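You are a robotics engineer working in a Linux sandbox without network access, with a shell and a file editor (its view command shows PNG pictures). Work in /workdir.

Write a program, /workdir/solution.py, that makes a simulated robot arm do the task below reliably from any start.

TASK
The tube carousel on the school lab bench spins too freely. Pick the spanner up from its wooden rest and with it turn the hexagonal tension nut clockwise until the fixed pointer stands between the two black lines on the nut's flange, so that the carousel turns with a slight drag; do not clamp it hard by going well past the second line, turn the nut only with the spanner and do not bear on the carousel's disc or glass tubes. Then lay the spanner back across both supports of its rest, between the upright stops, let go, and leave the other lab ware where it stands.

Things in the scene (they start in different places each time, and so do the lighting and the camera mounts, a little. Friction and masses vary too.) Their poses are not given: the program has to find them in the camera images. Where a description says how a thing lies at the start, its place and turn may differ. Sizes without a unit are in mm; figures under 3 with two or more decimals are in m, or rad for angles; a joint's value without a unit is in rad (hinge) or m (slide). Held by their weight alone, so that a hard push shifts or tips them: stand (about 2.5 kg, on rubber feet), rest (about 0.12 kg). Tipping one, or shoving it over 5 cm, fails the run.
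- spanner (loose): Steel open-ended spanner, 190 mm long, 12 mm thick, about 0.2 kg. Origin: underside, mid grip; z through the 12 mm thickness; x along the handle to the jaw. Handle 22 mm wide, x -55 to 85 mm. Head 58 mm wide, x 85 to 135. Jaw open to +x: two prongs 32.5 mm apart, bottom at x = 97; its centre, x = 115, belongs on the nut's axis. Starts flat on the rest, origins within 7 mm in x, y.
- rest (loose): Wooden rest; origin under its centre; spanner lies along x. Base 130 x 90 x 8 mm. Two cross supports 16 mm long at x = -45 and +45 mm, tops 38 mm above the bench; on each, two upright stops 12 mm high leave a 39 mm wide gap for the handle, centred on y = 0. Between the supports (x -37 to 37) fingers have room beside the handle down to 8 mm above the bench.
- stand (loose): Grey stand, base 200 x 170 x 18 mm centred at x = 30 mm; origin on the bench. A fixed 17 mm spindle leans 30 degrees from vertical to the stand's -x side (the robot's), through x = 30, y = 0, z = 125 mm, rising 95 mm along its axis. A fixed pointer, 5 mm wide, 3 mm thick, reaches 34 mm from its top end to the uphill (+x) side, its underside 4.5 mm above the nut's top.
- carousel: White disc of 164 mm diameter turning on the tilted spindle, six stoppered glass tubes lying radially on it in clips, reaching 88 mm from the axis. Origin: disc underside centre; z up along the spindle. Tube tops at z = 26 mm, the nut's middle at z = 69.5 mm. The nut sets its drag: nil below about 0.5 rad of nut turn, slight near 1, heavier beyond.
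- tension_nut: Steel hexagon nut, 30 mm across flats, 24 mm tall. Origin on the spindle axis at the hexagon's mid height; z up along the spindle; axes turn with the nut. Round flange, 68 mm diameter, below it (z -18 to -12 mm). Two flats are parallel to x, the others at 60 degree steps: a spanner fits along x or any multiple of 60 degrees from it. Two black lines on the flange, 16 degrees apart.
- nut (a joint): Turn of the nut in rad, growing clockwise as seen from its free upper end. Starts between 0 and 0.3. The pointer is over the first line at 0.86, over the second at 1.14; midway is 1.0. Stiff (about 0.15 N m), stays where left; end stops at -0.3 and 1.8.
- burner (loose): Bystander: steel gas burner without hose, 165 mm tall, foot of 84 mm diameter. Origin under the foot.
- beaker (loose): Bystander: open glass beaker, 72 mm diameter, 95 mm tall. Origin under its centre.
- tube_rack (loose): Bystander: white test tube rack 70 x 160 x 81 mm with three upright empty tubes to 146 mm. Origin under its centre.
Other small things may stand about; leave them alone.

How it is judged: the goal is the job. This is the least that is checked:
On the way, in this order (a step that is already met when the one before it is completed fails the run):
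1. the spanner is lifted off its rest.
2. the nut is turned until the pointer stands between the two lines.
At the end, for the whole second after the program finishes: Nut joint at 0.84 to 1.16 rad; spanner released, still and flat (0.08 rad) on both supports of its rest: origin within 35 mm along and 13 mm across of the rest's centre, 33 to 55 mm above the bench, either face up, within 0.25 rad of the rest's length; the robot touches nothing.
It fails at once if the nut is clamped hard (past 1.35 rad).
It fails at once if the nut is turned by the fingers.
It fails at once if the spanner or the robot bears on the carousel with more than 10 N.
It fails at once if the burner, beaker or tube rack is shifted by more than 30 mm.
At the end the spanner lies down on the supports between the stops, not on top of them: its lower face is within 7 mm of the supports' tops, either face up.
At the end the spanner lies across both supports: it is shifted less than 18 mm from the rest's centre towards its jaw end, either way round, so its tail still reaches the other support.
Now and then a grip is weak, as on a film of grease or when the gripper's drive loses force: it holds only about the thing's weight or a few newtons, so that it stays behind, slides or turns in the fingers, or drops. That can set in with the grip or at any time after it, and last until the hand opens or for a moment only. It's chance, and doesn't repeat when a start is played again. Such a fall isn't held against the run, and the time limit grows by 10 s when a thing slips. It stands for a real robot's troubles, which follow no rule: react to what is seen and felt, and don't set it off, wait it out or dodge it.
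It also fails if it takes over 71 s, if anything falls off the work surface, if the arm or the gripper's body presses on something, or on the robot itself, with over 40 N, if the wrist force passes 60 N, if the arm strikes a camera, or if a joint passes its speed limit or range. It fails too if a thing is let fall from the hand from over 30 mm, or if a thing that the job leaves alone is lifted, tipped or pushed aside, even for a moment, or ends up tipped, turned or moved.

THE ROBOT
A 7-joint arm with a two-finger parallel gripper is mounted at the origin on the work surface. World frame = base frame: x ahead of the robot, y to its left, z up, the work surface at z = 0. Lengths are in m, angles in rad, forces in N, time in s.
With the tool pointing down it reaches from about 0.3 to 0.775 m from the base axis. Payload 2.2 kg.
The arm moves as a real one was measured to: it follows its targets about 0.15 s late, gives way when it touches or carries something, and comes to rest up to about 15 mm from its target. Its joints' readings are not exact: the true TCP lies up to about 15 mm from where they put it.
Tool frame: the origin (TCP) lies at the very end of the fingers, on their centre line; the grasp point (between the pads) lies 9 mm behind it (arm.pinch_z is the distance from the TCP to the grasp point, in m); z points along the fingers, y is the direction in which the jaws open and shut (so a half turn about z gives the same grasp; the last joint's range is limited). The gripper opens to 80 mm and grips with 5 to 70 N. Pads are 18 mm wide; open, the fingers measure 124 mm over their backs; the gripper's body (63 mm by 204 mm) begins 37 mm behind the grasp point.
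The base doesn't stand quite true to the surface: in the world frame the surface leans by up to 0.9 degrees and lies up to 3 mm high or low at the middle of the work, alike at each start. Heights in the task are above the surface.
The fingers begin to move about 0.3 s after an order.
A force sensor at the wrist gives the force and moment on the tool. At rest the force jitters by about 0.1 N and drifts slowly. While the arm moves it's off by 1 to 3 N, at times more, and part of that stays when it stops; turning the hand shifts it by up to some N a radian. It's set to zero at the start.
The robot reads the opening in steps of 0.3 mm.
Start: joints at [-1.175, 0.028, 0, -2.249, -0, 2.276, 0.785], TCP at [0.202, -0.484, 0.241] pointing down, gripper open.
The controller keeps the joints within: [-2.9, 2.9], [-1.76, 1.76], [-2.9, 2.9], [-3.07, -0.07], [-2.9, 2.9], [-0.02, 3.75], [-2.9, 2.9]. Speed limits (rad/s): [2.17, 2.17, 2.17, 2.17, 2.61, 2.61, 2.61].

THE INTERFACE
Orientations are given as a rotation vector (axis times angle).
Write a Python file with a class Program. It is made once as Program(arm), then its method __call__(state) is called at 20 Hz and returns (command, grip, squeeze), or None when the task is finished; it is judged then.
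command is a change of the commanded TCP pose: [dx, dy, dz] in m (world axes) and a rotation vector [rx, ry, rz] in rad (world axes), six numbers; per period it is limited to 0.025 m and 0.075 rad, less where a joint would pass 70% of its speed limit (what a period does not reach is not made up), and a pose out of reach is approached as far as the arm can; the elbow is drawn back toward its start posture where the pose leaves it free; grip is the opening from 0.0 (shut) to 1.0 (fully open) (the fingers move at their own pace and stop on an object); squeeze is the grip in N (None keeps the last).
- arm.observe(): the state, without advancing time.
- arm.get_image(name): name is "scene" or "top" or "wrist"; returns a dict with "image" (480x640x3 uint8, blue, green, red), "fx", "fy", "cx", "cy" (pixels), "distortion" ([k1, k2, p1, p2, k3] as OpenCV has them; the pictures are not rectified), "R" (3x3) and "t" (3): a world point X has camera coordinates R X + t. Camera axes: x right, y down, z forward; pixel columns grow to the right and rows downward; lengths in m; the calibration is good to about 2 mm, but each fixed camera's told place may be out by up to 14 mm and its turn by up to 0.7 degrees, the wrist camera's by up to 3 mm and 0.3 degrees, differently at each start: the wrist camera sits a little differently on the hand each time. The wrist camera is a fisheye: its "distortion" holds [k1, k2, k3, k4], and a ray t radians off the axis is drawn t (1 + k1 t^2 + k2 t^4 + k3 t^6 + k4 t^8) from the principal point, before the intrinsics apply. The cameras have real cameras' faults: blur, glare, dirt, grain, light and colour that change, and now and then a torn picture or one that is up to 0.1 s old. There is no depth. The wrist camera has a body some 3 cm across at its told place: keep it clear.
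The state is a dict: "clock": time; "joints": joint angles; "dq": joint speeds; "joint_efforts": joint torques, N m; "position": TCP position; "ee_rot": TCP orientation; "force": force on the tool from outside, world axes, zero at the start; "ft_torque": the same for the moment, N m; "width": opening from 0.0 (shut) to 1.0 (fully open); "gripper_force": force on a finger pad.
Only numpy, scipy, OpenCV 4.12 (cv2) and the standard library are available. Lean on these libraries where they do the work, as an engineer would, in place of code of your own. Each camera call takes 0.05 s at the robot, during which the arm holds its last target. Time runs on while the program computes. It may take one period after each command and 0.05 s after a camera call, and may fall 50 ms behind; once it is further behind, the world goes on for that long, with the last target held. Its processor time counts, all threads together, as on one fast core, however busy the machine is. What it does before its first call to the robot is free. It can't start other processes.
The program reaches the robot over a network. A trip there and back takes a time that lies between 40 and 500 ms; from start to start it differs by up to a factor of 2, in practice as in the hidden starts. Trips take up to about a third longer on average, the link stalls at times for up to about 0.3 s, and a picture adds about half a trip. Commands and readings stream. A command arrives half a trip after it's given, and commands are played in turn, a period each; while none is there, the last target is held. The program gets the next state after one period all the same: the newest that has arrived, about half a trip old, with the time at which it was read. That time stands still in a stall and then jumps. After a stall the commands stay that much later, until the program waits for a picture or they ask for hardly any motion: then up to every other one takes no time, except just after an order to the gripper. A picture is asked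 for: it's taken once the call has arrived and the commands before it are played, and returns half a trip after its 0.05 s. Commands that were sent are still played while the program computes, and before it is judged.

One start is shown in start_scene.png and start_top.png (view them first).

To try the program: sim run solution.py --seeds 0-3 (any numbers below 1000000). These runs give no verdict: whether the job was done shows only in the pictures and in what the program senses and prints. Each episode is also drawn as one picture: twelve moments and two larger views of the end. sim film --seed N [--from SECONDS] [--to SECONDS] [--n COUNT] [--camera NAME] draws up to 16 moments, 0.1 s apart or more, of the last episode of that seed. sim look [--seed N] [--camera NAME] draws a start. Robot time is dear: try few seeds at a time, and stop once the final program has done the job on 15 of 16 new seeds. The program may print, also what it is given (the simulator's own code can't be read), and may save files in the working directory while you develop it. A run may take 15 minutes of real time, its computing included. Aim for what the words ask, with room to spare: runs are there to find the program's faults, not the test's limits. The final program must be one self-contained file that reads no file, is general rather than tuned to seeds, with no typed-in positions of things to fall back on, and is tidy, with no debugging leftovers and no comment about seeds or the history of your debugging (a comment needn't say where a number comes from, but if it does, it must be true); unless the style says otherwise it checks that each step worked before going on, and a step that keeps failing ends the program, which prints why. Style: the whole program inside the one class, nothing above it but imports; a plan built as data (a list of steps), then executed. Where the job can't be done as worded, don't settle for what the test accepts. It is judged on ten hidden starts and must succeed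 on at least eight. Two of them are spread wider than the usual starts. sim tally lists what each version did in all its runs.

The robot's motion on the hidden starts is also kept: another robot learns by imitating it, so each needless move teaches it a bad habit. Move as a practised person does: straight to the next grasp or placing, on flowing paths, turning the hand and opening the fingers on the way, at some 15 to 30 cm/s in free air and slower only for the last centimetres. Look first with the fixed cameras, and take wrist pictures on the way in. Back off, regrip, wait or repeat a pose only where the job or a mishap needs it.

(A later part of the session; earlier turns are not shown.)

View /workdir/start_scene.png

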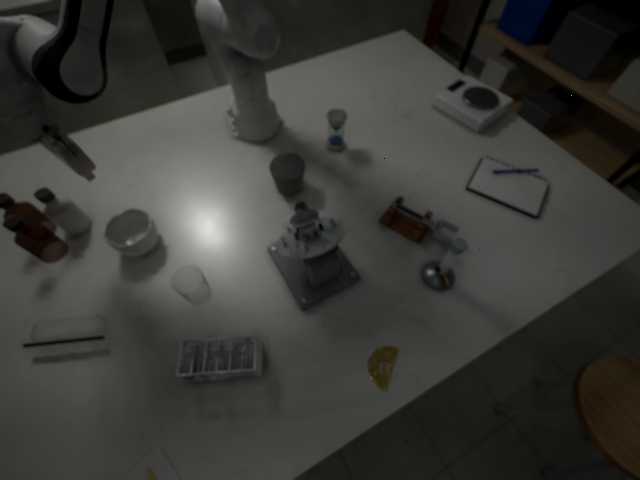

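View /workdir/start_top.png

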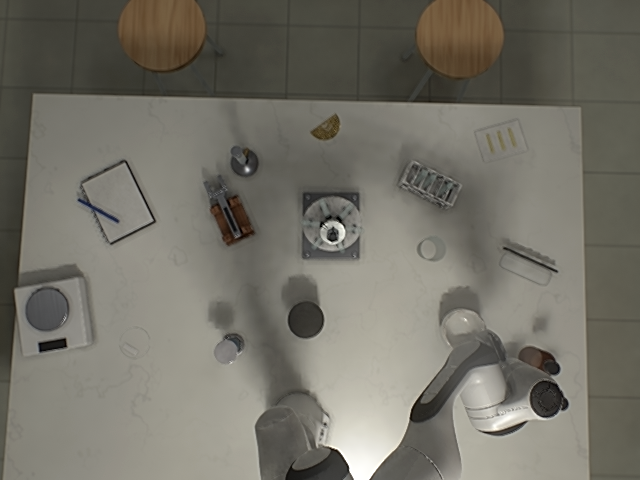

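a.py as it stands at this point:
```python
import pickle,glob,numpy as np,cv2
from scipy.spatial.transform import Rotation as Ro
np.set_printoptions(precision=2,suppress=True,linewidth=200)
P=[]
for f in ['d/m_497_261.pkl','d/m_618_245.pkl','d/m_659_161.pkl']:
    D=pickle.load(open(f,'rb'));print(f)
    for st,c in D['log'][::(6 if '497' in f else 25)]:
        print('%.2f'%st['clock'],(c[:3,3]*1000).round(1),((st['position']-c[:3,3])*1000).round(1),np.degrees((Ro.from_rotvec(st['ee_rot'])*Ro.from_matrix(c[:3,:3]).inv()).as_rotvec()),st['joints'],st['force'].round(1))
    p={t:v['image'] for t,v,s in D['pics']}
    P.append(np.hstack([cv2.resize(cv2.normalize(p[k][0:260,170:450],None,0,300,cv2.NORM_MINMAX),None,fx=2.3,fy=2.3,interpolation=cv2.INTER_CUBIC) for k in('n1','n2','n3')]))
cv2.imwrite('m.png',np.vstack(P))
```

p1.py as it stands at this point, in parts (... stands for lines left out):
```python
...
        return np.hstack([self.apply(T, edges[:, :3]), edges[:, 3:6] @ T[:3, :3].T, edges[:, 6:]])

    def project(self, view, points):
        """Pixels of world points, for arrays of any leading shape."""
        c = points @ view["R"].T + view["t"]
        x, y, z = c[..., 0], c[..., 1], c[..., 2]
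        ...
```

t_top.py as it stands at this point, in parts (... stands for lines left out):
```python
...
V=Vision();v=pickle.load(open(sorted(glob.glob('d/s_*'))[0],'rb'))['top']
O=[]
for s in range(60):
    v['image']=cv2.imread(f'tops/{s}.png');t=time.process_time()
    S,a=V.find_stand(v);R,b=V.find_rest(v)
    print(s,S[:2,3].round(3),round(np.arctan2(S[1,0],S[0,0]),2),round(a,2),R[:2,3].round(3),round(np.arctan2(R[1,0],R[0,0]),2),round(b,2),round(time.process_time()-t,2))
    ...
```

```bash
cd /workdir; cat > solution.py <<'E'
import cv2
import numpy as np
from scipy.interpolate import BPoly


class Program:
    """Sets the carousel's tension nut with the spanner and lays the spanner back on its rest.

    Poses are 4x4 matrices. Things are found by fitting models of their edges to the pictures.
    Each step of the plan is a generator that yields one arm command per period.
    """

    PERIOD = 0.05
    FAST, CAREFUL, CREEP = 0.30, 0.10, 0.03     # speeds, m/s
    ACCELERATION = 0.7                          # m/s^2
    TURN_RADIUS = 0.25                          # a radian of hand turn counts as this much path, m
    DELAY, LAG = 0.10, 0.14                     # how late and how sluggishly readings follow commands, s
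    AJAR, SQUEEZE = 0.62, 60.0                  # opening round the handle; grip, N
    GRIP_ALONG = 0.019                          # as near the heavy head as the rest's support allows, m
    NUT_GOAL, NUT_TOLERANCE = 1.0, 0.06         # rad
    PLAY = 0.17                                 # turn of the jaw from square on the flats until it bites, rad
    TRIES = 4

    JOINT_LOW = np.array([-2.9, -1.76, -2.9, -3.07, -2.9, -0.02, -2.9])
    JOINT_HIGH = np.array([2.9, 1.76, 2.9, -0.07, 2.9, 3.75, 2.9])
    JOINT_SPEED = np.array([2.17, 2.17, 2.17, 2.17, 2.61, 2.61, 2.61])
    # Modified Denavit-Hartenberg rows: a, d, and alpha in quarter turns.
    LINKS = [(0, 0.333, 0), (0, 0, -1), (0, 0.316, 1), (0.0825, 0, 1), (-0.0825, 0.384, -1), (0, 0, 1),
             (0.088, 0, 1)]

    class Setback(Exception):
        """A step did not work; `resume` names the step to go on from, if not the plan's usual one."""

        def __init__(self, reason, resume=None):
            super().__init__(reason)
            self.resume = resume

    def __init__(self, arm):
        cv2.setNumThreads(1)
        self.build_models()
        self.arm = arm
        self.state = arm.observe()
        self.aim = self.tool()                  # where the hand should be
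        self.sent = self.tool()                 # the commanded pose: the aim plus the trim
        self.expected = self.tool()             # the aim as late as the arm follows it
        self.aims = [(self.state["clock"], self.aim)]
        self.trim = np.zeros(6)
        self.speed = 0.0
        self.force = np.zeros(3)
        self.free_force = None                  # reading without contact; set while contact is expected
        self.give = np.zeros(3)                 # how far the aim has yielded to contact
        self.opening = 1.0

        self.overview = self.rest = self.spanner = self.spindle = None
        self.held = None                        # the spanner in the tool frame, while it is gripped
        self.flats = None                       # which pair of flats is used, in sixths of a turn
        self.nut_turn = 0.15                    # middle of its range at the start, until it is seen
        self.nut_set = False
        self.commands = self.execute(self.make_plan())

    def __call__(self, state):
        self.sense(state)
        command = next(self.commands, None)
        return None if command is None else (command, self.opening, self.SQUEEZE)

    # ---------------------------------------------------------------- the plan

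    def make_plan(self):
        """Rows of: name, action, step to resume from if it fails, whether it is work on the nut."""
        return [
            ("survey", self.survey, "survey", False),
            ("reach", self.reach, "reach", False),
            ("grasp", self.grasp, "grasp", False),
            ("lift", self.lift, "grasp", False),
            ("carry to nut", self.carry_to_nut, "carry to nut", True),
            ("line up", self.line_up, "line up", True),
            ("slide on", self.slide_on, "slide on", True),
            ("turn", self.turn_nut, "turn", True),
            ("slide off", self.slide_off, "line up", True),
            ("carry to rest", self.carry_to_rest, "carry to rest", False),
            ("lay down", self.lay_down, "lay down", False),
            ("let go", self.let_go, "grasp", False),
        ]

    def execute(self, plan):
        names = [row[0] for row in plan]
        failures = dict.fromkeys(names, 0)
        index = 0
        while index < len(plan):
            name, action, fallback, on_nut = plan[index]
            index += 1
            if on_nut and self.nut_set:
                continue
            try:
                yield from action()
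            except self.Setback as setback:
                failures[name] += 1
                if failures[name] == self.TRIES:
                    print(f"Stopped: step '{name}' keeps failing: {setback}.")
                    return
                index = names.index(setback.resume or fallback)
                print(f"Step '{name}': {setback}; going on from '{names[index]}'.")
        print(f"Done: the nut stands at {self.nut_turn:.2f} rad and the spanner is back on its rest.")

    # ---------------------------------------------------------------- the steps

    def survey(self):
        self.overview = self.picture("top")
        stand, stand_score = self.find_stand(self.overview)
        self.rest, rest_score = self.find_rest(self.overview)
        yield self.command(self.aim)
        if min(stand_score, rest_score) < 0.25:
            raise self.Setback("the stand or the rest is not to be seen from above")
        self.stand_from_above = stand
        self.spindle = stand @ self.spindle_on_stand
        self.spanner = self.rest @ self.on_supports

    def reach(self):
        goal = self.pose((0, 0, 0.11)) @ self.grip_pose()
        start, end = self.aim[:3, 3], goal[:3, 3]
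        arc = [self.at_height(0.6 * start + 0.4 * end, 0.30), self.at_height(end, 0.42)]
        yield from self.move(goal, self.FAST, arc if np.linalg.norm(end - start) > 0.1 else [], self.CAREFUL)
        view, from_above = self.picture("wrist"), self.rest[:3, 3]
        if not self.see_rest(view, (0.04, 0.025)):
            raise self.Setback("the wrist camera does not find the rest")
        # The top camera and the arm are out by much the same at the stand as at the rest.
        self.spindle = self.pose(self.rest[:3, 3] - from_above) @ self.spindle
        self.spanner = self.rest @ self.on_supports
        if not self.see_spanner(view, (0.012, 0.004)):
            raise self.Setback("the spanner is not on its rest")

    def grasp(self):
        yield from self.move(self.pose((0, 0, 0.04)) @ self.grip_pose(), 1.5 * self.CAREFUL, end_speed=self.CREEP)
        view = self.picture("wrist")
        self.see_rest(view, (0.008, 0.016))
        if not self.see_spanner(view, (0.008, 0.016)):
            raise self.Setback("the spanner is not under the hand")
        goal = self.grip_pose()
        yield from self.move(goal, self.CAREFUL, [goal[:3, 3] + (0, 0, 0.03)])
        yield from self.settle(0.006, 0.5)
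        self.opening = 0.0
        if self.flats is None:
            yield from self.choose_flats()
        yield from self.wait(1.5, lambda: self.state["gripper_force"] > 0.6 * self.SQUEEZE)
        if abs(self.gap() - 0.022) > 0.004:
            yield from self.open_hand()
            raise self.Setback("the fingers did not close on the handle")
        self.held = np.linalg.inv(goal) @ self.spanner

    def lift(self):
        yield from self.move(self.pose((0, 0, 0.05)) @ self.aim, 1.5 * self.CAREFUL, end_speed=self.CAREFUL)
        self.see_held(self.picture("wrist"))

    def carry_to_nut(self):
        goal = self.hand_at_nut(self.nut_turn, 0.018, 0.065)
        yield from self.move(goal, self.FAST, self.arc_between(self.aim, goal), self.CREEP)
        if not self.see_nut((0.024, 0.02)):
            raise self.Setback("the wrist camera does not find the nut")

    def line_up(self):
        out = self.clear_of_pointer(self.nut_turn)
        yield from self.move(self.hand_at_nut(self.nut_turn, 0.028, 0.04), self.CAREFUL, end_speed=self.CREEP)
        if not self.see_nut((0.012, 0.012)):
            raise self.Setback("the nut is lost from sight", "carry to nut")
        bend = [self.hand_at_nut(self.nut_turn, out + 0.004, up)[:3, 3] for up in (0.035, 0.02, 0.0)]
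        yield from self.move(self.hand_at_nut(self.nut_turn, 0.035), self.CAREFUL, bend)

    def slide_on(self):
        yield from self.settle(0.002, 0.6)
        self.see_nut((0.004, 0.004))
        self.free_force = self.force
        goal = self.hand_at_nut(self.nut_turn)
        yield from self.move(goal, self.CREEP, [self.hand_at_nut(self.nut_turn, 0.035)[:3, 3]] * 3,
                             until=lambda: self.contact() @ goal[:3, 0] < -8)
        yield from self.settle(0.002, 0.4)
        seen = self.see_nut((0.004, 0.004))
        if not (seen and self.seated()):
            yield from self.move(self.hand_at_nut(self.nut_turn, 0.035), self.CAREFUL)
            raise self.Setback("the jaw did not go on to the nut")

    def turn_nut(self):
        way = np.sign(self.NUT_GOAL - self.nut_turn)
        start, end = self.jaw_on_nut(self.aim)[1], self.NUT_GOAL + way * self.PLAY
        yield from self.follow(lambda u: self.hand_at_nut(start + u * (end - start)), 1.6 * self.CAREFUL,
                               until=lambda: np.linalg.norm(self.contact()) > 20)
        yield from self.wait(0.7, lambda: way * (end - self.jaw_on_nut(self.tool())[1]) < 0.02)
        self.nut_turn = self.jaw_on_nut(self.tool())[1] - way * self.PLAY
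        self.see_nut((0.004, 0.004))
        if abs(self.nut_turn - self.NUT_GOAL) > self.NUT_TOLERANCE:
            raise self.Setback(f"the nut stands at {self.nut_turn:.2f} rad")

    def slide_off(self):
        yield from self.leave_nut()
        self.see_nut((0.008, 0.012))
        if abs(self.nut_turn - self.NUT_GOAL) > 1.7 * self.NUT_TOLERANCE:
            raise self.Setback(f"the pointer is not between the lines: the nut is at {self.nut_turn:.2f} rad")
        self.nut_set = True

    def carry_to_rest(self):
        goal = self.hand_at_rest(0.055)
        yield from self.move(goal, self.FAST, self.arc_between(self.aim, goal), self.CREEP)
        view = self.picture("wrist")
        self.see_held(view)
        self.see_rest(view, (0.012, 0.012))

    def lay_down(self):
        goal = self.hand_at_rest(0.008)
        yield from self.move(goal, 0.7 * self.CAREFUL, [self.hand_at_rest(0.04)[:3, 3]], self.CREEP)
        free = self.force
        yield from self.move(self.hand_at_rest(-0.015), 0.7 * self.CREEP, until=lambda: self.force[2] - free[2] > 2.5)
        self.aim = self.pose((0, 0, 0.003)) @ self.aim

    def let_go(self):
        self.spanner = self.tool() @ self.held
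        yield from self.open_hand()
        yield from self.move(self.pose((0, 0, 0.07)) @ self.aim, 2 * self.CAREFUL)
        yield from self.settle(0.01, 0.5)
        view = self.picture("wrist")
        seen = self.see_rest(view, (0.008, 0.012)) and self.see_spanner(view, (0.008, 0.012))
        if not (seen and self.lies_on_supports()):
            raise self.Setback("the spanner does not lie squarely on its rest")

    # ---------------------------------------------------------------- parts of steps

    def open_hand(self):
        self.opening, self.held = self.AJAR, None
        yield from self.wait(1.5, lambda: self.gap() > 0.038)

    def leave_nut(self):
        """Ease the jaw square to the flats, draw it off and raise it past the pointer."""
        out = self.clear_of_pointer(self.nut_turn)
        yield from self.move(self.hand_at_nut(self.nut_turn, 0.004), 1.5 * self.CAREFUL, end_speed=self.CREEP)
        yield from self.move(self.hand_at_nut(self.nut_turn, 0.028), 0.6 * self.CAREFUL, end_speed=self.CAREFUL)
        self.free_force = None
        bend = [self.hand_at_nut(self.nut_turn, out + 0.002, up)[:3, 3] for up in (0.0, 0.015)]
        yield from self.move(self.hand_at_nut(self.nut_turn, out, 0.065), 1.2 * self.CAREFUL, bend, self.CAREFUL)

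    def grip_pose(self):
        along = self.GRIP_ALONG - (np.linalg.inv(self.rest) @ self.spanner)[0, 3]
        return self.spanner @ self.pose((along, 0, -0.004)) @ self.downward

    def hand_at_nut(self, turn, out=0.003, up=0.001, flats=None):
        """The hand pose that has the jaw square to a nut so turned, `out` from its axis, `up` along it."""
        heading = (self.flats if flats is None else flats) * np.pi / 3 - turn
        held = np.linalg.inv(self.grip_pose()) @ self.spanner if self.held is None else self.held
        jaw = self.spindle @ self.pose(rotvec=(0, 0, heading)) @ self.pose((-out, 0, up))
        return jaw @ np.linalg.inv(held @ self.jaw_on_spanner)

    def hand_at_rest(self, up):
        return self.rest @ self.on_supports @ self.pose((-0.002, 0, up)) @ np.linalg.inv(self.held)

    def jaw_on_nut(self, hand):
        """For a hand pose: where the nut's centre lies in the jaw, and the nut turn the jaw is square to."""
        nut = np.linalg.inv(hand @ self.held @ self.jaw_on_spanner) @ self.spindle
        facing = nut @ self.pose(rotvec=(0, 0, self.flats * np.pi / 3))
        return nut[:3, 3], self.heading(facing)

    def seated(self):
        return np.all(np.abs(self.jaw_on_nut(self.tool())[0]) < (0.009, 0.005, 0.007))

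    def clear_of_pointer(self, turn):
        """How far out the jaw must be for the prongs to pass the pointer and the nut, going up or down."""
        heading = self.flats * np.pi / 3 - turn
        radii = np.linspace(0.012, 0.034, 12)
        over_prongs = radii[radii * abs(np.sin(heading)) > 0.008]
        return np.max(0.028 - over_prongs * np.cos(heading), initial=0.035)

    def lies_on_supports(self):
        off = np.linalg.inv(self.rest @ self.on_supports) @ self.spanner
        return np.all(np.abs(off[:3, 3]) < (0.013, 0.010, 0.006)) and abs(off[1, 0]) < 0.15 and off[2, 2] > 0.998

    def arc_between(self, start, end):
        """Control points for going straight up, over the carousel and the lab ware, and down again."""
        a, b = start[:3, 3], end[:3, 3]
        if np.linalg.norm((b - a)[:2]) < 0.04:
            return []
        return [self.at_height(p, max(0.34, p[2] + 0.03)) for p in (a, b)]

    def choose_flats(self):
        """Pick the side from which the arm can turn the nut best, one candidate per period."""
        costs = {}
        for flats in range(4):
            costs[flats] = self.cost_of_flats(flats)
            yield self.command(self.aim)
        self.flats = min(costs, key=costs.get)

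    def cost_of_flats(self, flats):
        """Rehearse the job: joint travel, nearness to joint limits and singular postures, and clutter."""
        over = self.hand_at_nut(self.nut_turn, 0.018, 0.065, flats)
        way_there = self.curve(self.aim, over, self.arc_between(self.aim, over))
        turns = np.linspace(0, self.NUT_GOAL + self.PLAY, 9)
        work = [self.hand_at_nut(turn, out, up, flats) for turn, out, up in
                [(0.1, 0.04, 0.03), (0, 0.04, 0), *[(turn, 0, 0) for turn in turns], (self.NUT_GOAL, 0.04, 0)]]
        there, ease_there = self.rehearse(self.state["joints"], [way_there(u) for u in np.linspace(0, 1, 16)], 0.2)
        joints, ease = self.rehearse(there[-1], work, 0.5)
        every = np.vstack([there, joints])
        margin = np.minimum(every - self.JOINT_LOW, self.JOINT_HIGH - every).min()
        travel = np.abs(np.diff(every, axis=0)).max(1)
        return (0.5 * travel[:len(there)].sum() + travel[len(there):].sum() + 30 * max(0, 0.2 - margin)
                + 0.05 / ease.min() + 0.01 / ease_there.min() + 4 * self.clutter_under(work))

    def clutter_under(self, hands):
        """From 0 to 1: how much the top picture shows of other things where the spanner's tail goes low."""
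        held = np.linalg.inv(self.grip_pose()) @ self.spanner
        as_from_above = self.stand_from_above @ self.spindle_on_stand @ np.linalg.inv(self.spindle)
        tails = self.apply(as_from_above @ np.array(hands) @ held, np.array([[-0.055, 0, 0]]))
        around = self.grid(*[np.linspace(-0.02, 0.02, 9)] * 2, [0])
        slopes = self.sample(self.slopes(self.overview["light"], 1.0, 0.05), self.project(self.overview, tails + around))
        busy = np.linalg.norm(slopes, axis=-1).mean(1)
        return np.max(np.interp(busy, (0.2, 0.4), (0, 1)) * np.interp(tails[:, 0, 2], (0.14, 0.18), (1, 0)))

    # ---------------------------------------------------------------- moving the arm

    def tool(self):
        return self.pose(self.state["position"], self.state["ee_rot"])

    def gap(self):
        return 0.08 * self.state["width"]

    def contact(self):
        return np.zeros(3) if self.free_force is None else self.force - self.free_force

    def miss(self, wanted):
        """Shift (at the jaw, if the spanner is held) and rotation from the hand's pose to a wanted one."""
        point = np.eye(4) if self.held is None else self.held @ self.jaw_on_spanner
        return self.between(self.tool() @ point, wanted @ point)

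    def sense(self, state):
        """Take in a state: trim out the arm's droop and friction, and yield to contact."""
        elapsed = state["clock"] - self.state["clock"]
        self.state = state
        if elapsed <= 0:
            return
        self.force = 0.5 * (self.force + state["force"])
        while len(self.aims) > 1 and self.aims[1][0] <= state["clock"] - self.DELAY + 0.01:
            self.aims.pop(0)
        behind = self.between(self.expected, self.aims[0][1])
        self.expected = self.nudged(self.expected, behind * (1 - np.exp(-elapsed / self.LAG)))
        pace = max(self.length(behind) / self.LAG, self.speed)
        gain = min(elapsed, 0.1) / (1 + (pace / 0.12) ** 2)
        self.trim += gain * np.repeat((3.0, 2.0), 3) * self.miss(self.expected)
        self.trim = self.trim.clip(np.repeat((-0.06, -0.2), 3), np.repeat((0.06, 0.2), 3))
        if self.free_force is None:
            self.give = 0.9 * self.give
        else:
            push = self.contact()
            excess = push * max(0.0, 1 - 2.5 / (np.linalg.norm(push) + 1e-9))
            self.give = (self.give + 0.0015 * self.PERIOD * excess).clip(-0.008, 0.008)

    def command(self, aim):
        self.aim = aim
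        yielded = self.pose(self.give) @ aim
        self.aims.append((self.state["clock"], yielded))
        change = self.between(self.sent, self.nudged(yielded, self.trim))
        change /= max(1, np.linalg.norm(change[:3]) / 0.024, np.linalg.norm(change[3:]) / 0.072)
        self.sent = self.nudged(self.sent, change)
        return change

    def curve(self, start, goal, via):
        """A Bezier path of poses; the hand turns mostly in the middle of it."""
        points = BPoly(np.array([start[:3, 3], *via, goal[:3, 3]])[:, None], [0, 1])
        rotation = self.between(start, goal)[3:]
        return lambda u: self.nudged(start, np.r_[points(u) - start[:3, 3],
                                                  rotation * (u * u * (3 - 2 * u) if len(via) else u)])

    def move(self, goal, speed, via=(), end_speed=0.0, until=None):
        return (yield from self.follow(self.curve(self.aim, goal, via), speed, end_speed, until))

    def follow(self, path, speed, end_speed=0.0, until=None):
        """Run along path(0..1) with limited acceleration. Returns True if `until` cut it short."""
        knots = np.linspace(0, 1, 25)
        poses = [path(u) for u in knots]
        marks = np.cumsum([0] + [self.length(self.between(a, b)) + 1e-9 for a, b in zip(poses, poses[1:])])
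        done = 0.0
        while done < marks[-1]:
            if until and until():
                self.speed = 0.0
                return True
            braking = np.sqrt(end_speed ** 2 + 1.2 * self.ACCELERATION * (marks[-1] - done))
            self.speed = min(self.speed + self.ACCELERATION * self.PERIOD, speed, braking)
            ahead = path(np.interp(done + self.speed * self.PERIOD, marks, knots))
            self.speed /= max(1.0, self.joint_load(self.between(path(np.interp(done, marks, knots)), ahead)) / 0.55)
            done += self.speed * self.PERIOD
            yield self.command(path(np.interp(done, marks, knots)))
        self.speed = min(self.speed, end_speed)
        return False

    def wait(self, seconds, until):
        """Hold the aim until a condition is met. Returns whether it was met in time."""
        for _ in range(round(seconds / self.PERIOD)):
            if until():
                return True
            self.speed = 0.0
            yield self.command(self.aim)
        return False

    def settle(self, tolerance, seconds):
        return (yield from self.wait(
            seconds, lambda: np.linalg.norm(self.miss(self.pose(self.give) @ self.aim)[:3]) < tolerance))

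    def kinematics(self, joints):
        """The TCP's pose and Jacobian."""
        frames = [np.eye(4)]
        for link in self.links @ self.flat_poses(np.outer(joints, (0, 0, 1))):
            frames.append(frames[-1] @ link)
        tcp, frames = frames[-1] @ self.tcp_on_last_link, np.array(frames[1:])
        axes = frames[:, :3, 2]
        return tcp, np.hstack([np.cross(axes, tcp[:3, 3] - frames[:, :3, 3]), axes]).T

    @staticmethod
    def damped_inverse(jacobian):
        return jacobian.T @ np.linalg.inv(jacobian @ jacobian.T + 1e-4 * np.eye(6))

    def joint_load(self, change):
        """The largest share of a joint's speed limit that a period's change of pose asks for."""
        jacobian = self.kinematics(self.state["joints"] + self.state["dq"] * (self.DELAY + self.LAG))[1]
        return np.max(np.abs(self.damped_inverse(jacobian) @ change) / self.JOINT_SPEED) / self.PERIOD

    def rehearse(self, joints, poses, interval):
        """The joints along a list of poses, with the elbow drifting back as it does in the controller,
        and the Jacobian's smallest singular value at each."""
        track, ease = [], []
        for goal in poses:
            for _ in range(2):
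                tcp, jacobian = self.kinematics(joints)
                _, singular, basis = np.linalg.svd(jacobian)
                drift = -0.25 * interval * basis[-1] * basis[-1, 2] * joints[2]
                joints = joints + self.damped_inverse(jacobian) @ self.between(tcp, goal) + drift
            track.append(joints)
            ease.append(singular[-1])
        return np.array(track), np.array(ease)

    # ---------------------------------------------------------------- seeing each thing

    def picture(self, camera):
        view = dict(self.arm.get_image(camera))
        view["R"], view["t"] = np.array(view["R"], float), np.array(view["t"], float)
        view["eye"] = -view["R"].T @ view["t"]
        view["light"] = cv2.log(cv2.cvtColor(view["image"], cv2.COLOR_BGR2GRAY).astype(np.float32) + 15)
        if camera == "wrist":
            lens = self.pose(view["eye"])
            lens[:3, :3] = view["R"].T
            if self.hand_on_lens is None:
                self.hand_on_lens = np.linalg.inv(lens) @ self.tool()
            view["hand"] = lens @ self.hand_on_lens
        return view

    @staticmethod
    def brownness(view):
        _, green, red = cv2.split(view["image"].astype(np.float32))
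        return (red - green) / (red + green + 20)

    def find_stand(self, view):
        """The stand in the top picture: a dark base under a light disc with a dark nut."""
        smooth, slopes = cv2.GaussianBlur(view["light"], (0, 0), 0.9), self.slopes(view["light"], 0.9, 0.04)
        base = self.box(-70, 130, -85, 85, 18, 8)
        base = base[np.hypot(base[:, 0] - 0.04, base[:, 1]) > 0.098]    # the disc can hide the remainder
        outward = 0.008 * np.cross(base[:, 3:], (0, 0, 1))
        disc, flange, nut = (self.moved(self.spindle_on_stand, self.circle(*ring))
                             for ring in ((82, -64, 40), (34, -12, 20), (16, 5, 10)))

        def score(T):
            outside, inside = (self.sample(smooth, self.project(view, self.apply(T, base[:, :3] + side)))
                               for side in (outward, -outward))
            return (0.2 * np.tanh(4 * (outside - inside)).mean(1)
                    + 0.35 * self.across(view, slopes, T, base).mean(1)
                    - 0.25 * self.across(view, slopes, T, disc).mean(1)
                    + 0.1 * np.abs(self.across(view, slopes, T, flange)).mean(1)
                    + 0.1 * self.across(view, slopes, T, nut).mean(1))

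        return self.best_of(score, self.sweep(view, view["light"], base, 0.06))

    def find_rest(self, view):
        """The rest in the top picture: a brown rectangle, its jaw end away from the robot."""
        pale = -self.brownness(view)
        colour, light = self.slopes(pale, 1.0, 0.03), self.slopes(view["light"], 0.8, 0.04)
        base = self.box(-65, 65, -45, 45, 8, 8)
        return self.best_of(lambda T: self.across(view, 0.7 * colour + 0.3 * light, T, base).mean(1),
                            self.sweep(view, pale, base, 0.04))

    def see_rest(self, view, window):
        spanner = self.spanner if self.held is None else view["hand"] @ self.held
        covers = self.hand_covers(view) + [(9, self.apply(spanner, hull)) for hull in self.spanner_hulls]
        found, _, quality = self.locate(view, 0.3 * view["light"] - 2 * self.brownness(view), self.level(self.rest),
                                        self.rest_edges, lambda T: covers, (0.02, 0.01, 0.1), window)
        if quality > 0.4:
            self.rest = found
        return quality > 0.4

    def see_spanner(self, view, window):
        found, _, quality = self.locate(view, view["light"], self.level(self.spanner), self.spanner_edges,
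                                        lambda T: self.hand_covers(view), (0.01, 0.015, 0.1), window)
        if quality > 0.4:
            self.spanner = found
        return quality > 0.4

    def see_held(self, view):
        found, _, quality = self.locate(view, view["light"], view["hand"] @ self.held, self.spanner_edges,
                                        lambda T: self.hand_covers(view), (0.003, 0.015, 0.02), (0.003, 0.003))
        if quality > 0.35:
            self.held = np.linalg.inv(view["hand"]) @ found

    def see_nut(self, window):
        """Take a wrist picture, and measure the spanner in the hand, the spindle and the nut's turn in it."""
        view = self.picture("wrist")
        self.see_held(view)
        in_front = self.hand_covers(view) + [(9, self.apply(view["hand"] @ self.held, hull))
                                             for hull in self.spanner_hulls]

        def covers(T):
            return [(layer, self.apply(T, hull)) for layer, hull in self.stand_hulls] + in_front

        prior = self.level(self.spindle @ np.linalg.inv(self.spindle_on_stand)) @ self.spindle_on_stand
        spread = (window[0], 0.015, 0.1)
        found, _, _ = self.locate(view, view["light"], prior, self.stand_edges, covers, spread, window, self.nut_turn)
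        layers = self.cover_map(view, covers(found))
        turn = self.read_turn(view, found, layers)
        found, more, quality = self.fit(view, cv2.GaussianBlur(view["light"], (0, 0), 0.8), found,
                                        self.seen_edges(view, found, self.stand_edges, layers, turn), prior, spread)
        if quality > 0.35:
            self.spindle, self.nut_turn = found, turn + more
        return quality > 0.35

    def read_turn(self, view, spindle, layers):
        """The nut's turn, near the expected one, that best explains its hexagon and its two lines."""
        edges = self.silhouette(view, spindle, self.stand_edges[self.stand_edges[:, 9] > 0], self.nut_turn)
        more = np.arange(-0.3, 0.301, 0.01)
        options = spindle @ self.flat_poses(np.outer(-more, (0, 0, 1)))
        value = self.across(view, self.slopes(view["light"], 0.9, 0.03), options, edges)
        value = np.where(edges[:, 8] > 0, 2 * value, np.abs(value)) - 0.2
        return self.nut_turn + more[np.argmax((value * self.in_sight(view, options, edges, layers)).sum(1))]

    def hand_covers(self, view):
        half = self.gap() / 2
        return [(9, self.apply(view["hand"], self.grid((-0.011, 0.011), (side * half, side * (half + 0.02)),
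                                                       (-0.045, 0)))) for side in (-1, 1)]

    # ---------------------------------------------------------------- fitting edge models to pictures

    def sweep(self, view, channel, edges, soft):
        """Likely poses on the bench for an outline that encloses low values of a channel."""
        cell, half = 0.005, 34
        xs, ys = np.arange(0.2, 0.95, cell), np.arange(-0.55, 0.6, cell)
        plane = self.grid(xs, ys, edges[:1, 2]).reshape(len(xs), len(ys), 3)
        plan = self.sample(cv2.GaussianBlur(channel, (0, 0), 0.8), self.project(view, plane))
        along_y, along_x = cv2.split(self.slopes(plan, 0.8, soft))
        in_reach = np.hypot(plane[..., 0], plane[..., 1]) < 0.82
        peaks = []
        for yaw in np.arange(-1.4, 1.41, 0.1):
            turned = self.moved(self.pose(rotvec=(0, 0, yaw)), edges)
            kernels = np.zeros((2, 2 * half + 1, 2 * half + 1), np.float32)
            i, j = (np.round(turned[:, :2] / cell).astype(int) + half).T
            kernels[0, i, j], kernels[1, i, j] = turned[:, 4], -turned[:, 3]
            score = cv2.filter2D(along_x, -1, kernels[0]) + cv2.filter2D(along_y, -1, kernels[1])
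            i, j = np.nonzero((score == cv2.dilate(score, np.ones((5, 5)))) & in_reach)
            peaks.append(np.column_stack([xs[i], ys[j], np.full(len(i), yaw), score[i, j]]))
        peaks = np.vstack(peaks)
        return self.flat_poses(peaks[np.argsort(-peaks[:, 3])[:200], :3])

    def best_of(self, score, options):
        """Refine the best few poses on the bench on ever finer grids; returns the winner and its score."""
        steps = self.grid(*[(-1, 0, 1)] * 3) * (0.003, 0.003, 0.04)
        found = []
        for T in options[np.argsort(-score(options))[:3]]:
            for scale in 0.7 ** np.arange(5):
                near = T @ self.flat_poses(steps * scale)
                values = score(near)
                T = near[np.argmax(values)]
            found.append((T, values.max()))
        return max(found, key=lambda pair: pair[1])

    def locate(self, view, channel, prior, model, covers, spread, window, turn=0.0):
        """Search a window (sideways, in depth) round a prior pose for a model, and fit the likeliest places.

        Returns the best result of `fit`."""
        edges = self.seen_edges(view, prior, model, self.cover_map(view, covers(prior)), turn)
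        if len(edges) < 15:
            return prior, 0.0, 0.0
        edges = edges[::1 + len(edges) // 150]
        world = self.apply(prior, edges[:, :3])
        ray = min(world - view["eye"], key=np.linalg.norm)
        step = 0.02 * np.linalg.norm(ray)
        wide, deep = np.ceil(window[0] / step), np.ceil(window[1] / (1.6 * step))
        cells = self.grid(*[np.arange(-wide, wide + 1)] * 2, np.arange(-deep, deep + 1))
        shifts = step * cells @ np.array([prior[:3, 0], prior[:3, 1], 1.6 * ray / np.linalg.norm(ray)])
        normals = self.outline(view, prior, edges)[1].astype(np.float32)
        pixels = self.project(view, world.astype(np.float32) + shifts[:, None].astype(np.float32))
        slopes = self.sample(self.slopes(channel, 1.8, 0.015), pixels)
        value = slopes[..., 0] * normals[:, 0] + slopes[..., 1] * normals[:, 1]
        score = np.where(edges[:, 8] > 0, value, np.abs(value)).mean(1)
        sharp = cv2.GaussianBlur(channel, (0, 0), 0.8)
        found = []
        for _ in range(3):
            best = np.argmax(score)
            score[np.abs(cells - cells[best]).max(1) <= 1] = -1
            T = self.pose(shifts[best]) @ prior
            edges = self.seen_edges(view, T, model, self.cover_map(view, covers(T)), turn)
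            found.append(self.fit(view, sharp, T, edges, prior, spread))
        return max(found, key=lambda result: result[2])

    def fit(self, view, channel, T, edges, prior, spread):
        """Pull a model on to the nearest edges in a picture by robust least squares.

        The unknowns are a shift and a rotation in the model's axes, and a further clockwise turn of the
        edges that turn with the nut. `spread` is how far shift, tilt and heading may stray from the prior.
        Returns the pose, the further turn, and from 0 to 1 how well the samples found edges."""
        if len(edges) < 15:
            return T, 0.0, 0.0
        turn, turning = 0.0, edges[:, 9:] > 0
        stiffness = np.diag(np.repeat((*spread, 0.1), (3, 2, 1, 1)) ** -2.0)
        for reach in (5, 3, 2):
            pixels, normals = self.outline(view, T, edges)
            gap, strength = self.nearest_edges(channel, pixels, normals, edges[:, 8] > 0, reach)
            nudged = self.project(view, self.apply(T, edges[:, :3]) + 1e-4 * T[:3, :3].T[:, None])
            shift = ((nudged - pixels) * normals).sum(-1).T / 1e-4
            spin = np.cross(edges[:, :3], shift)
            J = np.hstack([shift, spin, -spin[:, 2:] * turning])
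            pull = np.r_[self.between(np.eye(4), np.linalg.inv(T) @ prior), -turn]
            step = np.zeros(7)
            for scale in reach * np.array([1, 0.6, 0.4, 0.4]):
                weight = 0.3 * strength / (1 + ((gap - J @ step) / scale) ** 2) ** 2
                step = np.linalg.solve((J.T * weight) @ J + stiffness, J.T @ (weight * gap) + stiffness @ pull)
            T = T @ self.pose(step[:3], step[3:6])
            edges = np.where(turning, self.moved(self.pose(rotvec=(0, 0, -step[6])), edges), edges)
            turn += step[6]
        return T, turn, np.mean(strength / (1 + ((gap - J @ step) / 1.3) ** 4))

    def nearest_edges(self, channel, pixels, normals, dark_inside, reach):
        """For each sample: the distance in pixels along its normal to the likeliest edge, and its strength."""
        offsets = np.arange(-2 * reach - 1, 2 * reach + 1.1, 0.5)
        rays = pixels[:, None] + offsets[:, None] * normals[:, None]
        along = (normals[:, ::-1] * (1, -1))[:, None]
        profile = np.mean([self.sample(channel, rays + k * along) for k in (-3, -1.5, 0, 1.5, 3)], axis=0)
        rise = np.gradient(profile, 0.5, axis=1)
        rise = np.where(dark_inside[:, None], rise.clip(0), np.abs(rise))
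        peak = rise[:, 1:-1] * (rise[:, 1:-1] > np.maximum(rise[:, 2:], rise[:, :-2]))
        strength, offsets = peak / (peak + 0.02), offsets[1:-1]
        pick = np.argmax(strength * np.exp(-0.5 * (offsets / (1.3 * reach)) ** 2), axis=1)
        return offsets[pick], strength[np.arange(len(pick)), pick]

    def silhouette(self, view, T, edges, turn):
        """A model's samples with the nut turned; a side face in view is bounded by its lower edge."""
        edges = np.where(edges[:, 9:] > 0, self.moved(self.pose(rotvec=(0, 0, -turn)), edges), edges)
        eye = T[:3, :3].T @ (view["eye"] - T[:3, 3]) - edges[:, :3]
        edges[:, 2] -= edges[:, 6] * (eye[:, 0] * edges[:, 4] > eye[:, 1] * edges[:, 3])
        return edges

    def cover_map(self, view, covers):
        """For each pixel of a wrist picture, the layer of the foremost convex part over it."""
        layers = np.zeros((480, 640), np.uint8)
        for layer, corners in covers:
            hull = cv2.convexHull(np.round(self.project(view, corners)).astype(np.int32))
            cv2.fillConvexPoly(layers, hull, layer)
            cv2.polylines(layers, [hull], True, layer, 5)
        layers[:3] = layers[375:] = layers[:, :40] = layers[:, 600:] = 255      # borders, gripper's body
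        return layers

    def in_sight(self, view, T, edges, layers):
        pixels = np.round(self.project(view, self.apply(T, edges[:, :3]))).astype(int)
        return layers[pixels[..., 1].clip(0, 479), pixels[..., 0].clip(0, 639)] <= edges[:, 7]

    def seen_edges(self, view, T, model, layers, turn=0.0):
        edges = self.silhouette(view, T, model, turn)
        return edges[self.in_sight(view, T, edges, layers)]

    @staticmethod
    def project(view, points):
        """Pixels of world points, for arrays of any leading shape."""
        local = points @ view["R"].T.astype(points.dtype) + view["t"].astype(points.dtype)
        x, y, z = local[..., 0], local[..., 1], local[..., 2]
        k = [float(value) for value in view["distortion"]]
        if len(k) == 4:
            radius = np.sqrt(x * x + y * y) + 1e-9
            angle = np.arctan2(radius, z)
            q = angle * angle
            scale = angle * (1 + q * (k[0] + q * (k[1] + q * (k[2] + q * k[3])))) / radius
        else:
            q = (x * x + y * y) / (z * z)
            scale = (1 + q * (k[0] + q * (k[1] + q * k[4]))) / z
        return np.stack([view["fx"] * scale * x + view["cx"], view["fy"] * scale * y + view["cy"]], -1)

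    @staticmethod
    def sample(image, pixels):
        return cv2.remap(image, pixels.astype(np.float32), None, cv2.INTER_LINEAR, borderMode=cv2.BORDER_REPLICATE)

    def outline(self, view, T, edges):
        """Pixels of edge samples, and their unit normals (outward on an anticlockwise outline)."""
        pixels = self.project(view, self.apply(T, edges[:, :3]))
        along = self.project(view, self.apply(T, edges[:, :3] + 0.001 * edges[:, 3:6])) - pixels
        along /= np.linalg.norm(along, axis=-1, keepdims=True) + 1e-9
        return pixels, along[..., ::-1] * (-1, 1)

    @staticmethod
    def slopes(channel, blur, soft):
        """The image gradient, saturated so that faint and strong edges count nearly alike."""
        smooth = cv2.GaussianBlur(channel, (0, 0), blur)
        gx, gy = (cv2.Sobel(smooth, cv2.CV_32F, *order, scale=1 / 8) for order in ((1, 0), (0, 1)))
        size = cv2.magnitude(gx, gy) + soft
        return cv2.merge([gx / size, gy / size])

    def across(self, view, slopes, T, edges):
        """The slope outward across each edge sample, for a stack of poses."""
        pixels, normals = self.outline(view, T, edges)
        return (self.sample(slopes, pixels) * normals).sum(-1)

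    # ---------------------------------------------------------------- models of the things (outlines in mm)

    def build_models(self):
        tag, line, circle, box = self.tag, self.line, self.circle, self.box
        self.hand_on_lens = None
        self.links = np.array([self.pose(rotvec=(alpha * np.pi / 2, 0, 0)) @ self.pose((a, 0, d))
                               for a, d, alpha in self.LINKS])
        self.tcp_on_last_link = self.pose((0, 0, 0.2192), (0, 0, -np.pi / 4))
        self.downward = self.pose(rotvec=(np.pi, 0, 0))
        self.on_supports = self.pose((0, 0, 0.038))
        self.jaw_on_spanner = self.pose((0.115, 0, 0.006))
        # The spindle's frame: origin at the nut's middle, z up the spindle, x along the pointer.
        self.spindle_on_stand = self.pose((0.03, 0, 0.125), (0, -np.pi / 6, 0)) @ self.pose((0, 0, 0.0755))

        head = [(86, -29), (135, -29), (135, -16.25), (97, -16.25), (97, 16.25), (135, 16.25), (135, 29), (86, 29)]
        self.spanner_edges = np.vstack([
            tag(line(head, 11, 4), depth=10),
            tag(line([(68, 11), (-55, 11), (-55, -11), (68, -11)], 10, 5), depth=8),
            tag(line([(38, 6), (-42, 6), (-42, -6), (38, -6)], 12, 5), dark=1),       # the handle's dark inlay
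            tag(line([(38, -6), (38, 6)], 12, 2), dark=1)])
        self.spanner_hulls = [self.grid(xs, ys, (0, 12)) / 1000 for xs, ys in (
            ((-55, 85), (-11, 11)), ((74, 97), (-27, 27)), ((85, 135), (-29, -16.25)), ((85, 135), (16.25, 29)))]

        side = np.vstack([line([(-25, -45), (30, -45)], 8, 4), line([(37, -45), (53, -45)], 38, 2.5),
                          line([(-53, -45), (-37, -45)], 38, 2.5)])
        self.rest_edges = np.vstack([
            tag(np.vstack([side, self.moved(self.pose(rotvec=(0, 0, np.pi)), side),
                           line([(-53, 45), (-53, 31)], 38, 3), line([(-53, -31), (-53, -45)], 38, 3)]), dark=1),
            tag(line([(65, -45), (65, 45)], 8, 3), depth=8, dark=1)])

        hexagon = [(17.32 * np.cos(a), 17.32 * np.sin(a)) for a in np.arange(7) * np.pi / 3]
        stroke = np.vstack([line([(21, -0.8), (33, -0.8)], -11.7, 3), line([(33, 0.8), (21, 0.8)], -11.7, 3)])
        marks = np.vstack([self.moved(self.pose(rotvec=(0, 0, angle)), stroke) for angle in (0.86, 1.14)])
        self.stand_edges = np.vstack([
            tag(self.moved(np.linalg.inv(self.spindle_on_stand), box(-70, 130, -85, 85, 17, 10)), dark=1),
            tag(circle(82, -64, 70), depth=5, layer=1),                                 # disc
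            tag(circle(34, -12.5, 50), depth=5, layer=2),                               # flange
            tag(marks, layer=2, dark=1, turns=1),
            tag(line(hexagon, 11, 3), depth=23, layer=3, turns=1),
            tag(circle(11.5, 19.5, 24)[2:-2], layer=4),                                 # the pointer's hub
            tag(line([(16, -2.5), (34, -2.5), (34, 2.5), (16, 2.5)], 19.5, 2), layer=4, dark=1)])
        self.stand_hulls = [(layer, outline[:, :3]) for layer, outline in (
            (1, circle(84, -62, 20)), (2, circle(34, -14, 16)),
            (3, np.vstack([circle(16.5, -12, 12), circle(16.5, 12, 12)])),
            (4, circle(11, 19.5, 12)), (4, box(0, 34, -2.5, 2.5, 18, 3)))]

    @staticmethod
    def tag(edges, depth=0, layer=0, dark=0, turns=0):
        """Append to edge samples (point, tangent): the depth of the side face below them, their rank in
        hiding one another, whether the inside is known to be darker, and whether they turn with the nut."""
        return np.hstack([edges, np.tile([depth / 1000, layer, dark, turns], (len(edges), 1))])

    @staticmethod
    def line(corners, z, step):
        corners, rows = np.array(corners, float), []
        for a, b in zip(corners, corners[1:]):
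            length = np.linalg.norm(b - a)
            count = max(1, round(length / step))
            for share in (np.arange(count) + 0.5) / count:
                rows.append([*(a + share * (b - a)) / 1000, z / 1000, *(b - a) / length, 0])
        return np.array(rows)

    def box(self, x0, x1, y0, y1, z, step):
        return self.line([(x0, y0), (x1, y0), (x1, y1), (x0, y1), (x0, y0)], z, step)

    @staticmethod
    def circle(radius, z, count):
        angles = (np.arange(count) + 0.5) * 2 * np.pi / count
        cos, sin, zero = np.cos(angles), np.sin(angles), np.zeros(count)
        return np.column_stack([radius / 1000 * cos, radius / 1000 * sin, zero + z / 1000, -sin, cos, zero])

    # ---------------------------------------------------------------- poses

    @staticmethod
    def pose(position=(0, 0, 0), rotvec=(0, 0, 0)):
        T = np.eye(4)
        T[:3, :3], T[:3, 3] = cv2.Rodrigues(np.array(rotvec, float))[0], position
        return T

    @staticmethod
    def flat_poses(rows):
        """A stack of poses in the xy plane from rows of (x, y, yaw)."""
        x, y, yaw = np.asarray(rows, float).T
        T = np.tile(np.eye(4), (len(x), 1, 1))
        T[:, 0, 0] = T[:, 1, 1] = np.cos(yaw)
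        T[:, 1, 0], T[:, 0, 1], T[:, 0, 3], T[:, 1, 3] = np.sin(yaw), -np.sin(yaw), x, y
        return T

    @staticmethod
    def heading(T):
        return np.arctan2(T[1, 0], T[0, 0])

    def level(self, T):
        return self.pose(T[:3, 3], (0, 0, self.heading(T)))

    @staticmethod
    def between(A, B):
        """The shift and the rotation vector, in world axes, that lead from one pose to another."""
        return np.r_[B[:3, 3] - A[:3, 3], Rotation.from_matrix(B[:3, :3] @ A[:3, :3].T).as_rotvec()]

    def nudged(self, T, change):
        result = self.pose(T[:3, 3] + change[:3], change[3:])
        result[:3, :3] = result[:3, :3] @ T[:3, :3]
        return result

    def length(self, change):
        return max(np.linalg.norm(change[:3]), self.TURN_RADIUS * np.linalg.norm(change[3:]))

    @staticmethod
    def at_height(point, z):
        return np.array([point[0], point[1], z])

    @staticmethod
    def apply(T, points):
        return points @ np.swapaxes(T[..., :3, :3], -1, -2) + T[..., None, :3, 3]

    def moved(self, T, edges):
        return np.hstack([self.apply(T, edges[:, :3]), edges[:, 3:6] @ T[:3, :3].T, edges[:, 6:]])

    @staticmethod
    def grid(*axes):
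        return np.stack(np.meshgrid(*axes, indexing="ij"), -1).reshape(-1, len(axes))
E
python3 - <<'E'
s=open('/workdir/solution.py').read()
s=s.replace("import BPoly\n","import BPoly\nfrom scipy.spatial.transform import Rotation\n")
s=s.replace("""    def survey(self):
""","""    def survey(self):
        self.picture("wrist")                   # taken at rest, it tells how the camera sits on the hand
""")
s=s.replace("""        return self.best_of(lambda T: self.across(view, 0.7 * colour + 0.3 * light, T, base).mean(1),
                            self.sweep""","""        return self.best_of(lambda T: self.across(view, slopes, T, base).mean(1), self.sweep""").replace("""colour, light = self.slopes(pale, 1.0, 0.03), self.slopes(view["light"], 0.8, 0.04)""","""slopes = 0.7 * self.slopes(pale, 1.0, 0.03) + 0.3 * self.slopes(view["light"], 0.8, 0.04)""")
open('/workdir/solution.py','w').write(s)
E
cat > wrap.txt <<'E'

import pickle,time
np.set_printoptions(precision=1,suppress=True,linewidth=200)
Base=Program
class Program(Base):
    def __init__(s,arm):
        s.L=[];s.P=[];s.stepname='';s.lines=[];super().__init__(arm)
    def say(s,*a): s.lines.append('%5.2f '%s.state['clock']+' '.join(map(str,a)))
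    def make_plan(s):
        def w(n,a):
            def g():
                s.stepname=n;s.say('==',n)
                try: yield from a()
                except s.Setback as e: s.say('!!',e);raise
            return g
        return [(r[0],w(r[0],r[1]),*r[2:]) for r in super().make_plan()]
    def picture(s,c):
        v=super().picture(c);s.P.append(dict(v={k:x for k,x in v.items() if k!='light'},cam=c,step=s.stepname,t=s.state['clock'],fits=[],before={k:getattr(s,k,None) for k in('rest','spanner','spindle','held','nut_turn','state','flats')}));return v
    def d(s,A,B): c=s.between(np.eye(4),np.linalg.inv(A)@B);return '%s %s'%(c[:3]*1000,np.degrees(c[3:]))
    def fit(s,v,c,T,e,*a):
        r=super().fit(v,c,T,e,*a);s.lastfit=(r,e);s.allf=getattr(s,'allf',[])[-12:]+[(r,e)];return r
    def locate(s,v,c,prior,model,*a):
        r=super().locate(v,c,prior,model,*a);n='rest' if model is s.rest_edges else 'stand' if model is s.stand_edges else 'span'
        if n!='stand': s.P[-1]['fits'].append((n,r[0],next((e for x,e in s.allf if x is r),model)));s.say('  ',n,s.d(prior,r[0]),'q%.2f'%r[2])
        return r
    def see_nut(s,*a):
        o=s.spindle;r=super().see_nut(*a);f,e=s.lastfit;s.P[-1]['fits'].append(('stand',f[0],e));j=s.jaw_on_nut(s.P[-1]['v']['hand'])
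        s.say('   NUT',s.d(o,f[0]),'q%.2f turn %.3f'%(f[2],s.nut_turn),'injaw',j[0]*1000,'%.3f'%j[1]);return r
    def cost_of_flats(s,k):
        c=super().cost_of_flats(k);s.say('   flats',k,'%.2f'%c,'clutter %.2f'%s.cl);return c
    def clutter_under(s,*a): s.cl=super().clutter_under(*a);return s.cl
    def __call__(s,st):
        try: r=super().__call__(st)
        except Exception:
            import traceback;print(traceback.format_exc());r=None
        s.L.append(dict(st=st,aim=s.aim,exp=s.expected,trim=s.trim.copy(),give=s.give.copy(),step=s.stepname,c=s.contact(),miss=s.miss(s.expected),j=s.jaw_on_nut(s.tool()) if s.held is not None and s.flats is not None else None))
        if r is None:
            f='%d'%(time.time_ns()//1000%10**8);print('log',f,'flats',s.flats,'final',s.d(s.rest@s.on_supports,s.spanner))
            pickle.dump(dict(L=s.L,P=s.P),open('/workdir/d/%s.pkl'%f,'wb'));open('/workdir/d/%s.txt'%f,'w').write('\n'.join(s.lines)+'\n')
        return r
E
cat > run.sh <<'E'
cd /workdir; cat solution.py wrap.txt $2 > dev.py; sim run dev.py --seeds $1 > out.txt; grep -v drawn out.txt | sed 's/(forces smoothed.*limit)//' | grep -v printed:; grep drawn out.txt | tail -1
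awk '/^seed [0-9]+:/{s=$2+0} $1=="log"{system("mv d/"$2".pkl d/r"s".pkl; mv d/"$2".txt d/r"s".txt")}' out.txt
E
cat > off.py <<'E'
import pickle,glob,time,sys,cv2,numpy as np
from solution import Program
np.set_printoptions(precision=1,suppress=True,linewidth=220)
D0=pickle.load(open(sorted(glob.glob('d/s_*'))[0],'rb'))
class Arm:
    v=None
    def observe(s): return D0['st']
    def get_image(s,n): return s.v
arm=Arm();V=Program(arm)
def load(s): return pickle.load(open(f'd/r{s}.pkl','rb'))
E
cat > t_top.py <<'E'
from off import *
for s in range(60):
    arm.v=dict(D0['top'],image=cv2.imread(f'tops/{s}.png'));t=time.process_time();v=V.picture('top')
    S,a=V.find_stand(v);R,b=V.find_rest(v)
    print(s,S[:2,3]*1000,'%.2f q%.2f'%(V.heading(S),a),R[:2,3]*1000,'%.2f q%.2f'%(V.heading(R),b),(np.linalg.inv(R)@S@[.027,0,0,1])[:2]*1000,end='\n' if s%2 else ' | ')
print(time.process_time()-t)
E
OMP_NUM_THREADS=1 python3 t_top.py
```

```text
0 [ 611. -141.] -0.40 q0.53 [484.6 227.2] 0.23 q0.42 [  60.2 -403.4] | 1 [659.8 -10.2] 0.61 q0.65 [461.4 161.4] 0.01 q0.52 [ 218.8 -158.5]
2 [597.1  -7.8] -0.22 q0.59 [534.6 271.4] -0.29 q0.56 [ 166.5 -248. ] | 3 [505.5 -90.2] -0.17 q0.68 [380. 275.] -0.21 q0.49 [ 226.7 -329.4]
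4 [564.   10.5] -0.18 q0.74 [527.1 338.6] -0.20 q0.54 [ 128.  -313.8] | 5 [ 611.7 -103.3] -0.44 q0.65 [497.1 135.6] -0.27 q0.52 [ 200.4 -204.5]
6 [577.8 -88. ] 0.23 q0.73 [482.3 265. ] -0.08 q0.58 [ 148.4 -336.5] | 7 [533.    0.3] -0.41 q0.63 [472.1 223.2] 0.27 q0.57 [  20.7 -248. ]
8 [480.9 -33.3] -0.00 q0.58 [458.  181.9] -0.07 q0.56 [  64.5 -211.5] | 9 [530.3  16. ] -0.01 q0.61 [463.6 327.2] 0.39 q0.49 [ -31.4 -323.8]
10 [ 592.  -171.3] -0.73 q0.57 [463.3 326.7] 0.30 q0.57 [  -8.9 -537. ] | 11 [ 655.4 -101.9] -0.62 q0.52 [439.8 232.2] -0.22 q0.49 [ 308.8 -288.9]
12 [488.5  52.5] -0.54 q0.63 [513.7 311.6] -0.23 q0.56 [  60.8 -266.1] | 13 [ 637.2 -149.9] -0.16 q0.60 [464.9 354.6] -0.31 q0.53 [ 345.1 -423.6]
14 [561.6 -17.4] 0.47 q0.52 [584.6 192.6] 0.21 q0.50 [ -40.6 -193.5] | 15 [ 565.6 -117.5] -0.84 q0.79 [442.9 177.5] -0.08 q0.55 [ 164.7 -303.3]
16 [502.1  -0.9] 0.34 q0.71 [531.3 234.1] 0.36 q0.57 [ -83.5 -210. ] | 17 [562.4 -98. ] 0.00 q0.61 [440.9 355.2] 0.13 q0.53 [  87.5 -468.8]
18 [ 691.3 -114.8] -0.28 q0.60 [535.3 341.1] 0.10 q0.53 [ 134.2 -479.4] | 19 [665.5  61.5] -0.24 q0.67 [469.2 338.3] 0.09 q0.57 [ 196.1 -302.2]
20 [616.9 -28.3] 0.19 q0.63 [403.5 205.6] 0.43 q0.54 [ 122.2 -308.3] | 21 [ 582.9 -108.7] -0.68 q0.62 [536.2 333. ] -0.21 q0.55 [ 162.9 -434. ]
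22 [672.1 -72.9] 0.06 q0.52 [457.6 204.1] 0.31 q0.55 [ 145.7 -336.1] | 23 [623.7  -7.9] -0.27 q0.71 [521.5 230.8] -0.16 q0.58 [ 166.7 -221.6]
24 [532.1 -46. ] -0.25 q0.70 [515.6 204.5] -0.27 q0.59 [ 110.6 -236. ] | 25 [ 472.5 -213.3] -0.56 q0.66 [504.9 267.9] 0.31 q0.51 [-160.  -469.1]
26 [643.1 -36.2] 0.37 q0.61 [497.8 154.5] -0.21 q0.56 [ 204.3 -141.8] | 27 [ 614.8 -159.9] -0.24 q0.65 [518.6 372.2] -0.18 q0.56 [ 215.9 -508.4]
28 [ 568.8 -128.6] -0.54 q0.62 [533.4 336.4] 0.38 q0.54 [-125.4 -466. ] | 29 [446.1 -90.8] 0.18 q0.72 [414.8 209.1] -0.01 q0.56 [  61.6 -294.4]
30 [ 521.2 -130.5] -0.41 q0.68 [460.9 294.5] -0.20 q0.57 [ 171.7 -409.5] | 31 [599.2 -87.2] 0.13 q0.59 [535.2 189.2] -0.19 q0.56 [ 141.1 -250.7]
32 [688.2 -27.5] -0.05 q0.59 [482.8 336. ] 0.22 q0.54 [ 147.9 -406.5] | 33 [662.6 -11.9] 0.11 q0.59 [469.7 250. ] 0.07 q0.60 [ 201.7 -273.3]
34 [544.8 -80. ] -0.19 q0.68 [528.4 263.9] 0.34 q0.58 [ -76.  -343.3] | 35 [ 538.1 -181.8] 0.20 q0.60 [487.3 118.1] 0.38 q0.53 [ -36.9 -302.4]
36 [ 596.7 -185.3] 0.01 q0.60 [510. 360.] 0.34 q0.56 [ -74.6 -551.7] | 37 [ 540.7 -116.3] 0.03 q0.63 [523.3 210.6] -0.25 q0.56 [ 123.9 -305. ]
38 [ 513.6 -121.5] 0.38 q0.52 [491.7 110.1] 0.05 q0.59 [  36.  -223.6] | 39 [530.8  23.7] 0.11 q0.55 [517.2 264.2] -0.13 q0.53 [  71.3 -230.2]
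40 [ 543.3 -118.9] -0.67 q0.69 [491.4 238.1] -0.05 q0.57 [  91.6 -369.7] | 41 [602.3 -79.9] -0.15 q0.73 [623.9 163.7] 0.13 q0.58 [ -26.1 -246.2]
42 [ 620.9 -136.4] -0.39 q0.66 [587.9 285.9] 0.26 q0.51 [ -54.3 -433. ] | 43 [ 620.8 -214.7] -0.13 q0.61 [511.1 128.6] -0.13 q0.59 [ 180.9 -325.9]
44 [ 511.  -180.3] 0.49 q0.56 [355.7 357.3] -0.03 q0.47 [ 195.8 -518.9] | 45 [657.9 -95. ] 0.49 q0.66 [557.3 198.9] 0.12 q0.57 [  89.3 -294.2]
46 [ 538.8 -171.5] -0.38 q0.57 [585.6 312.1] 0.27 q0.52 [-154.4 -469.3] | 47 [671.6 -66.6] -0.19 q0.50 [548.8 188.5] 0.35 q0.54 [  50.9 -295.6]
48 [691.9  -1. ] 0.48 q0.51 [417.6 282.1] 0.04 q0.57 [ 286.6 -282.8] | 49 [501.5 -16.7] 0.11 q0.73 [384.4 213.5] 0.44 q0.57 [  33.4 -266.8]
50 [ 505.5 -141. ] -0.43 q0.57 [433.6 383. ] -0.29 q0.55 [ 244.4 -485.8] | 51 [ 592.3 -146. ] -0.67 q0.61 [473.  248.7] 0.22 q0.58 [  49.2 -432. ]
52 [638.  -41.1] -0.39 q0.44 [433.4 315.3] -0.30 q0.54 [ 326.8 -283.2] | 53 [692.8  31.5] -0.04 q0.60 [368.8 398. ] 0.22 q0.51 [ 261.3 -436. ]
54 [ 519.8 -119. ] 0.15 q0.60 [364. 270.] -0.22 q0.56 [ 262.8 -335.3] | 55 [595.7 -12.2] -0.39 q0.70 [499.1 241.8] 0.40 q0.56 [   9.9 -290.8]
56 [ 525.4 -111.1] 0.30 q0.62 [469.  247.7] -0.00 q0.57 [  83.8 -350.5] | 57 [ 608.7 -172.7] -0.15 q0.70 [372.2 274.2] 0.24 q0.56 [ 148.5 -500.5]
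58 [664.9  10.1] 0.09 q0.60 [412.8 148.8] -0.23 q0.54 [302.9 -68.5] | 59 [478.8 -85.1] -0.20 q0.65 [575. 130.] 0.39 q0.55 [-147.9 -177.7]
0.23515931100000032
```

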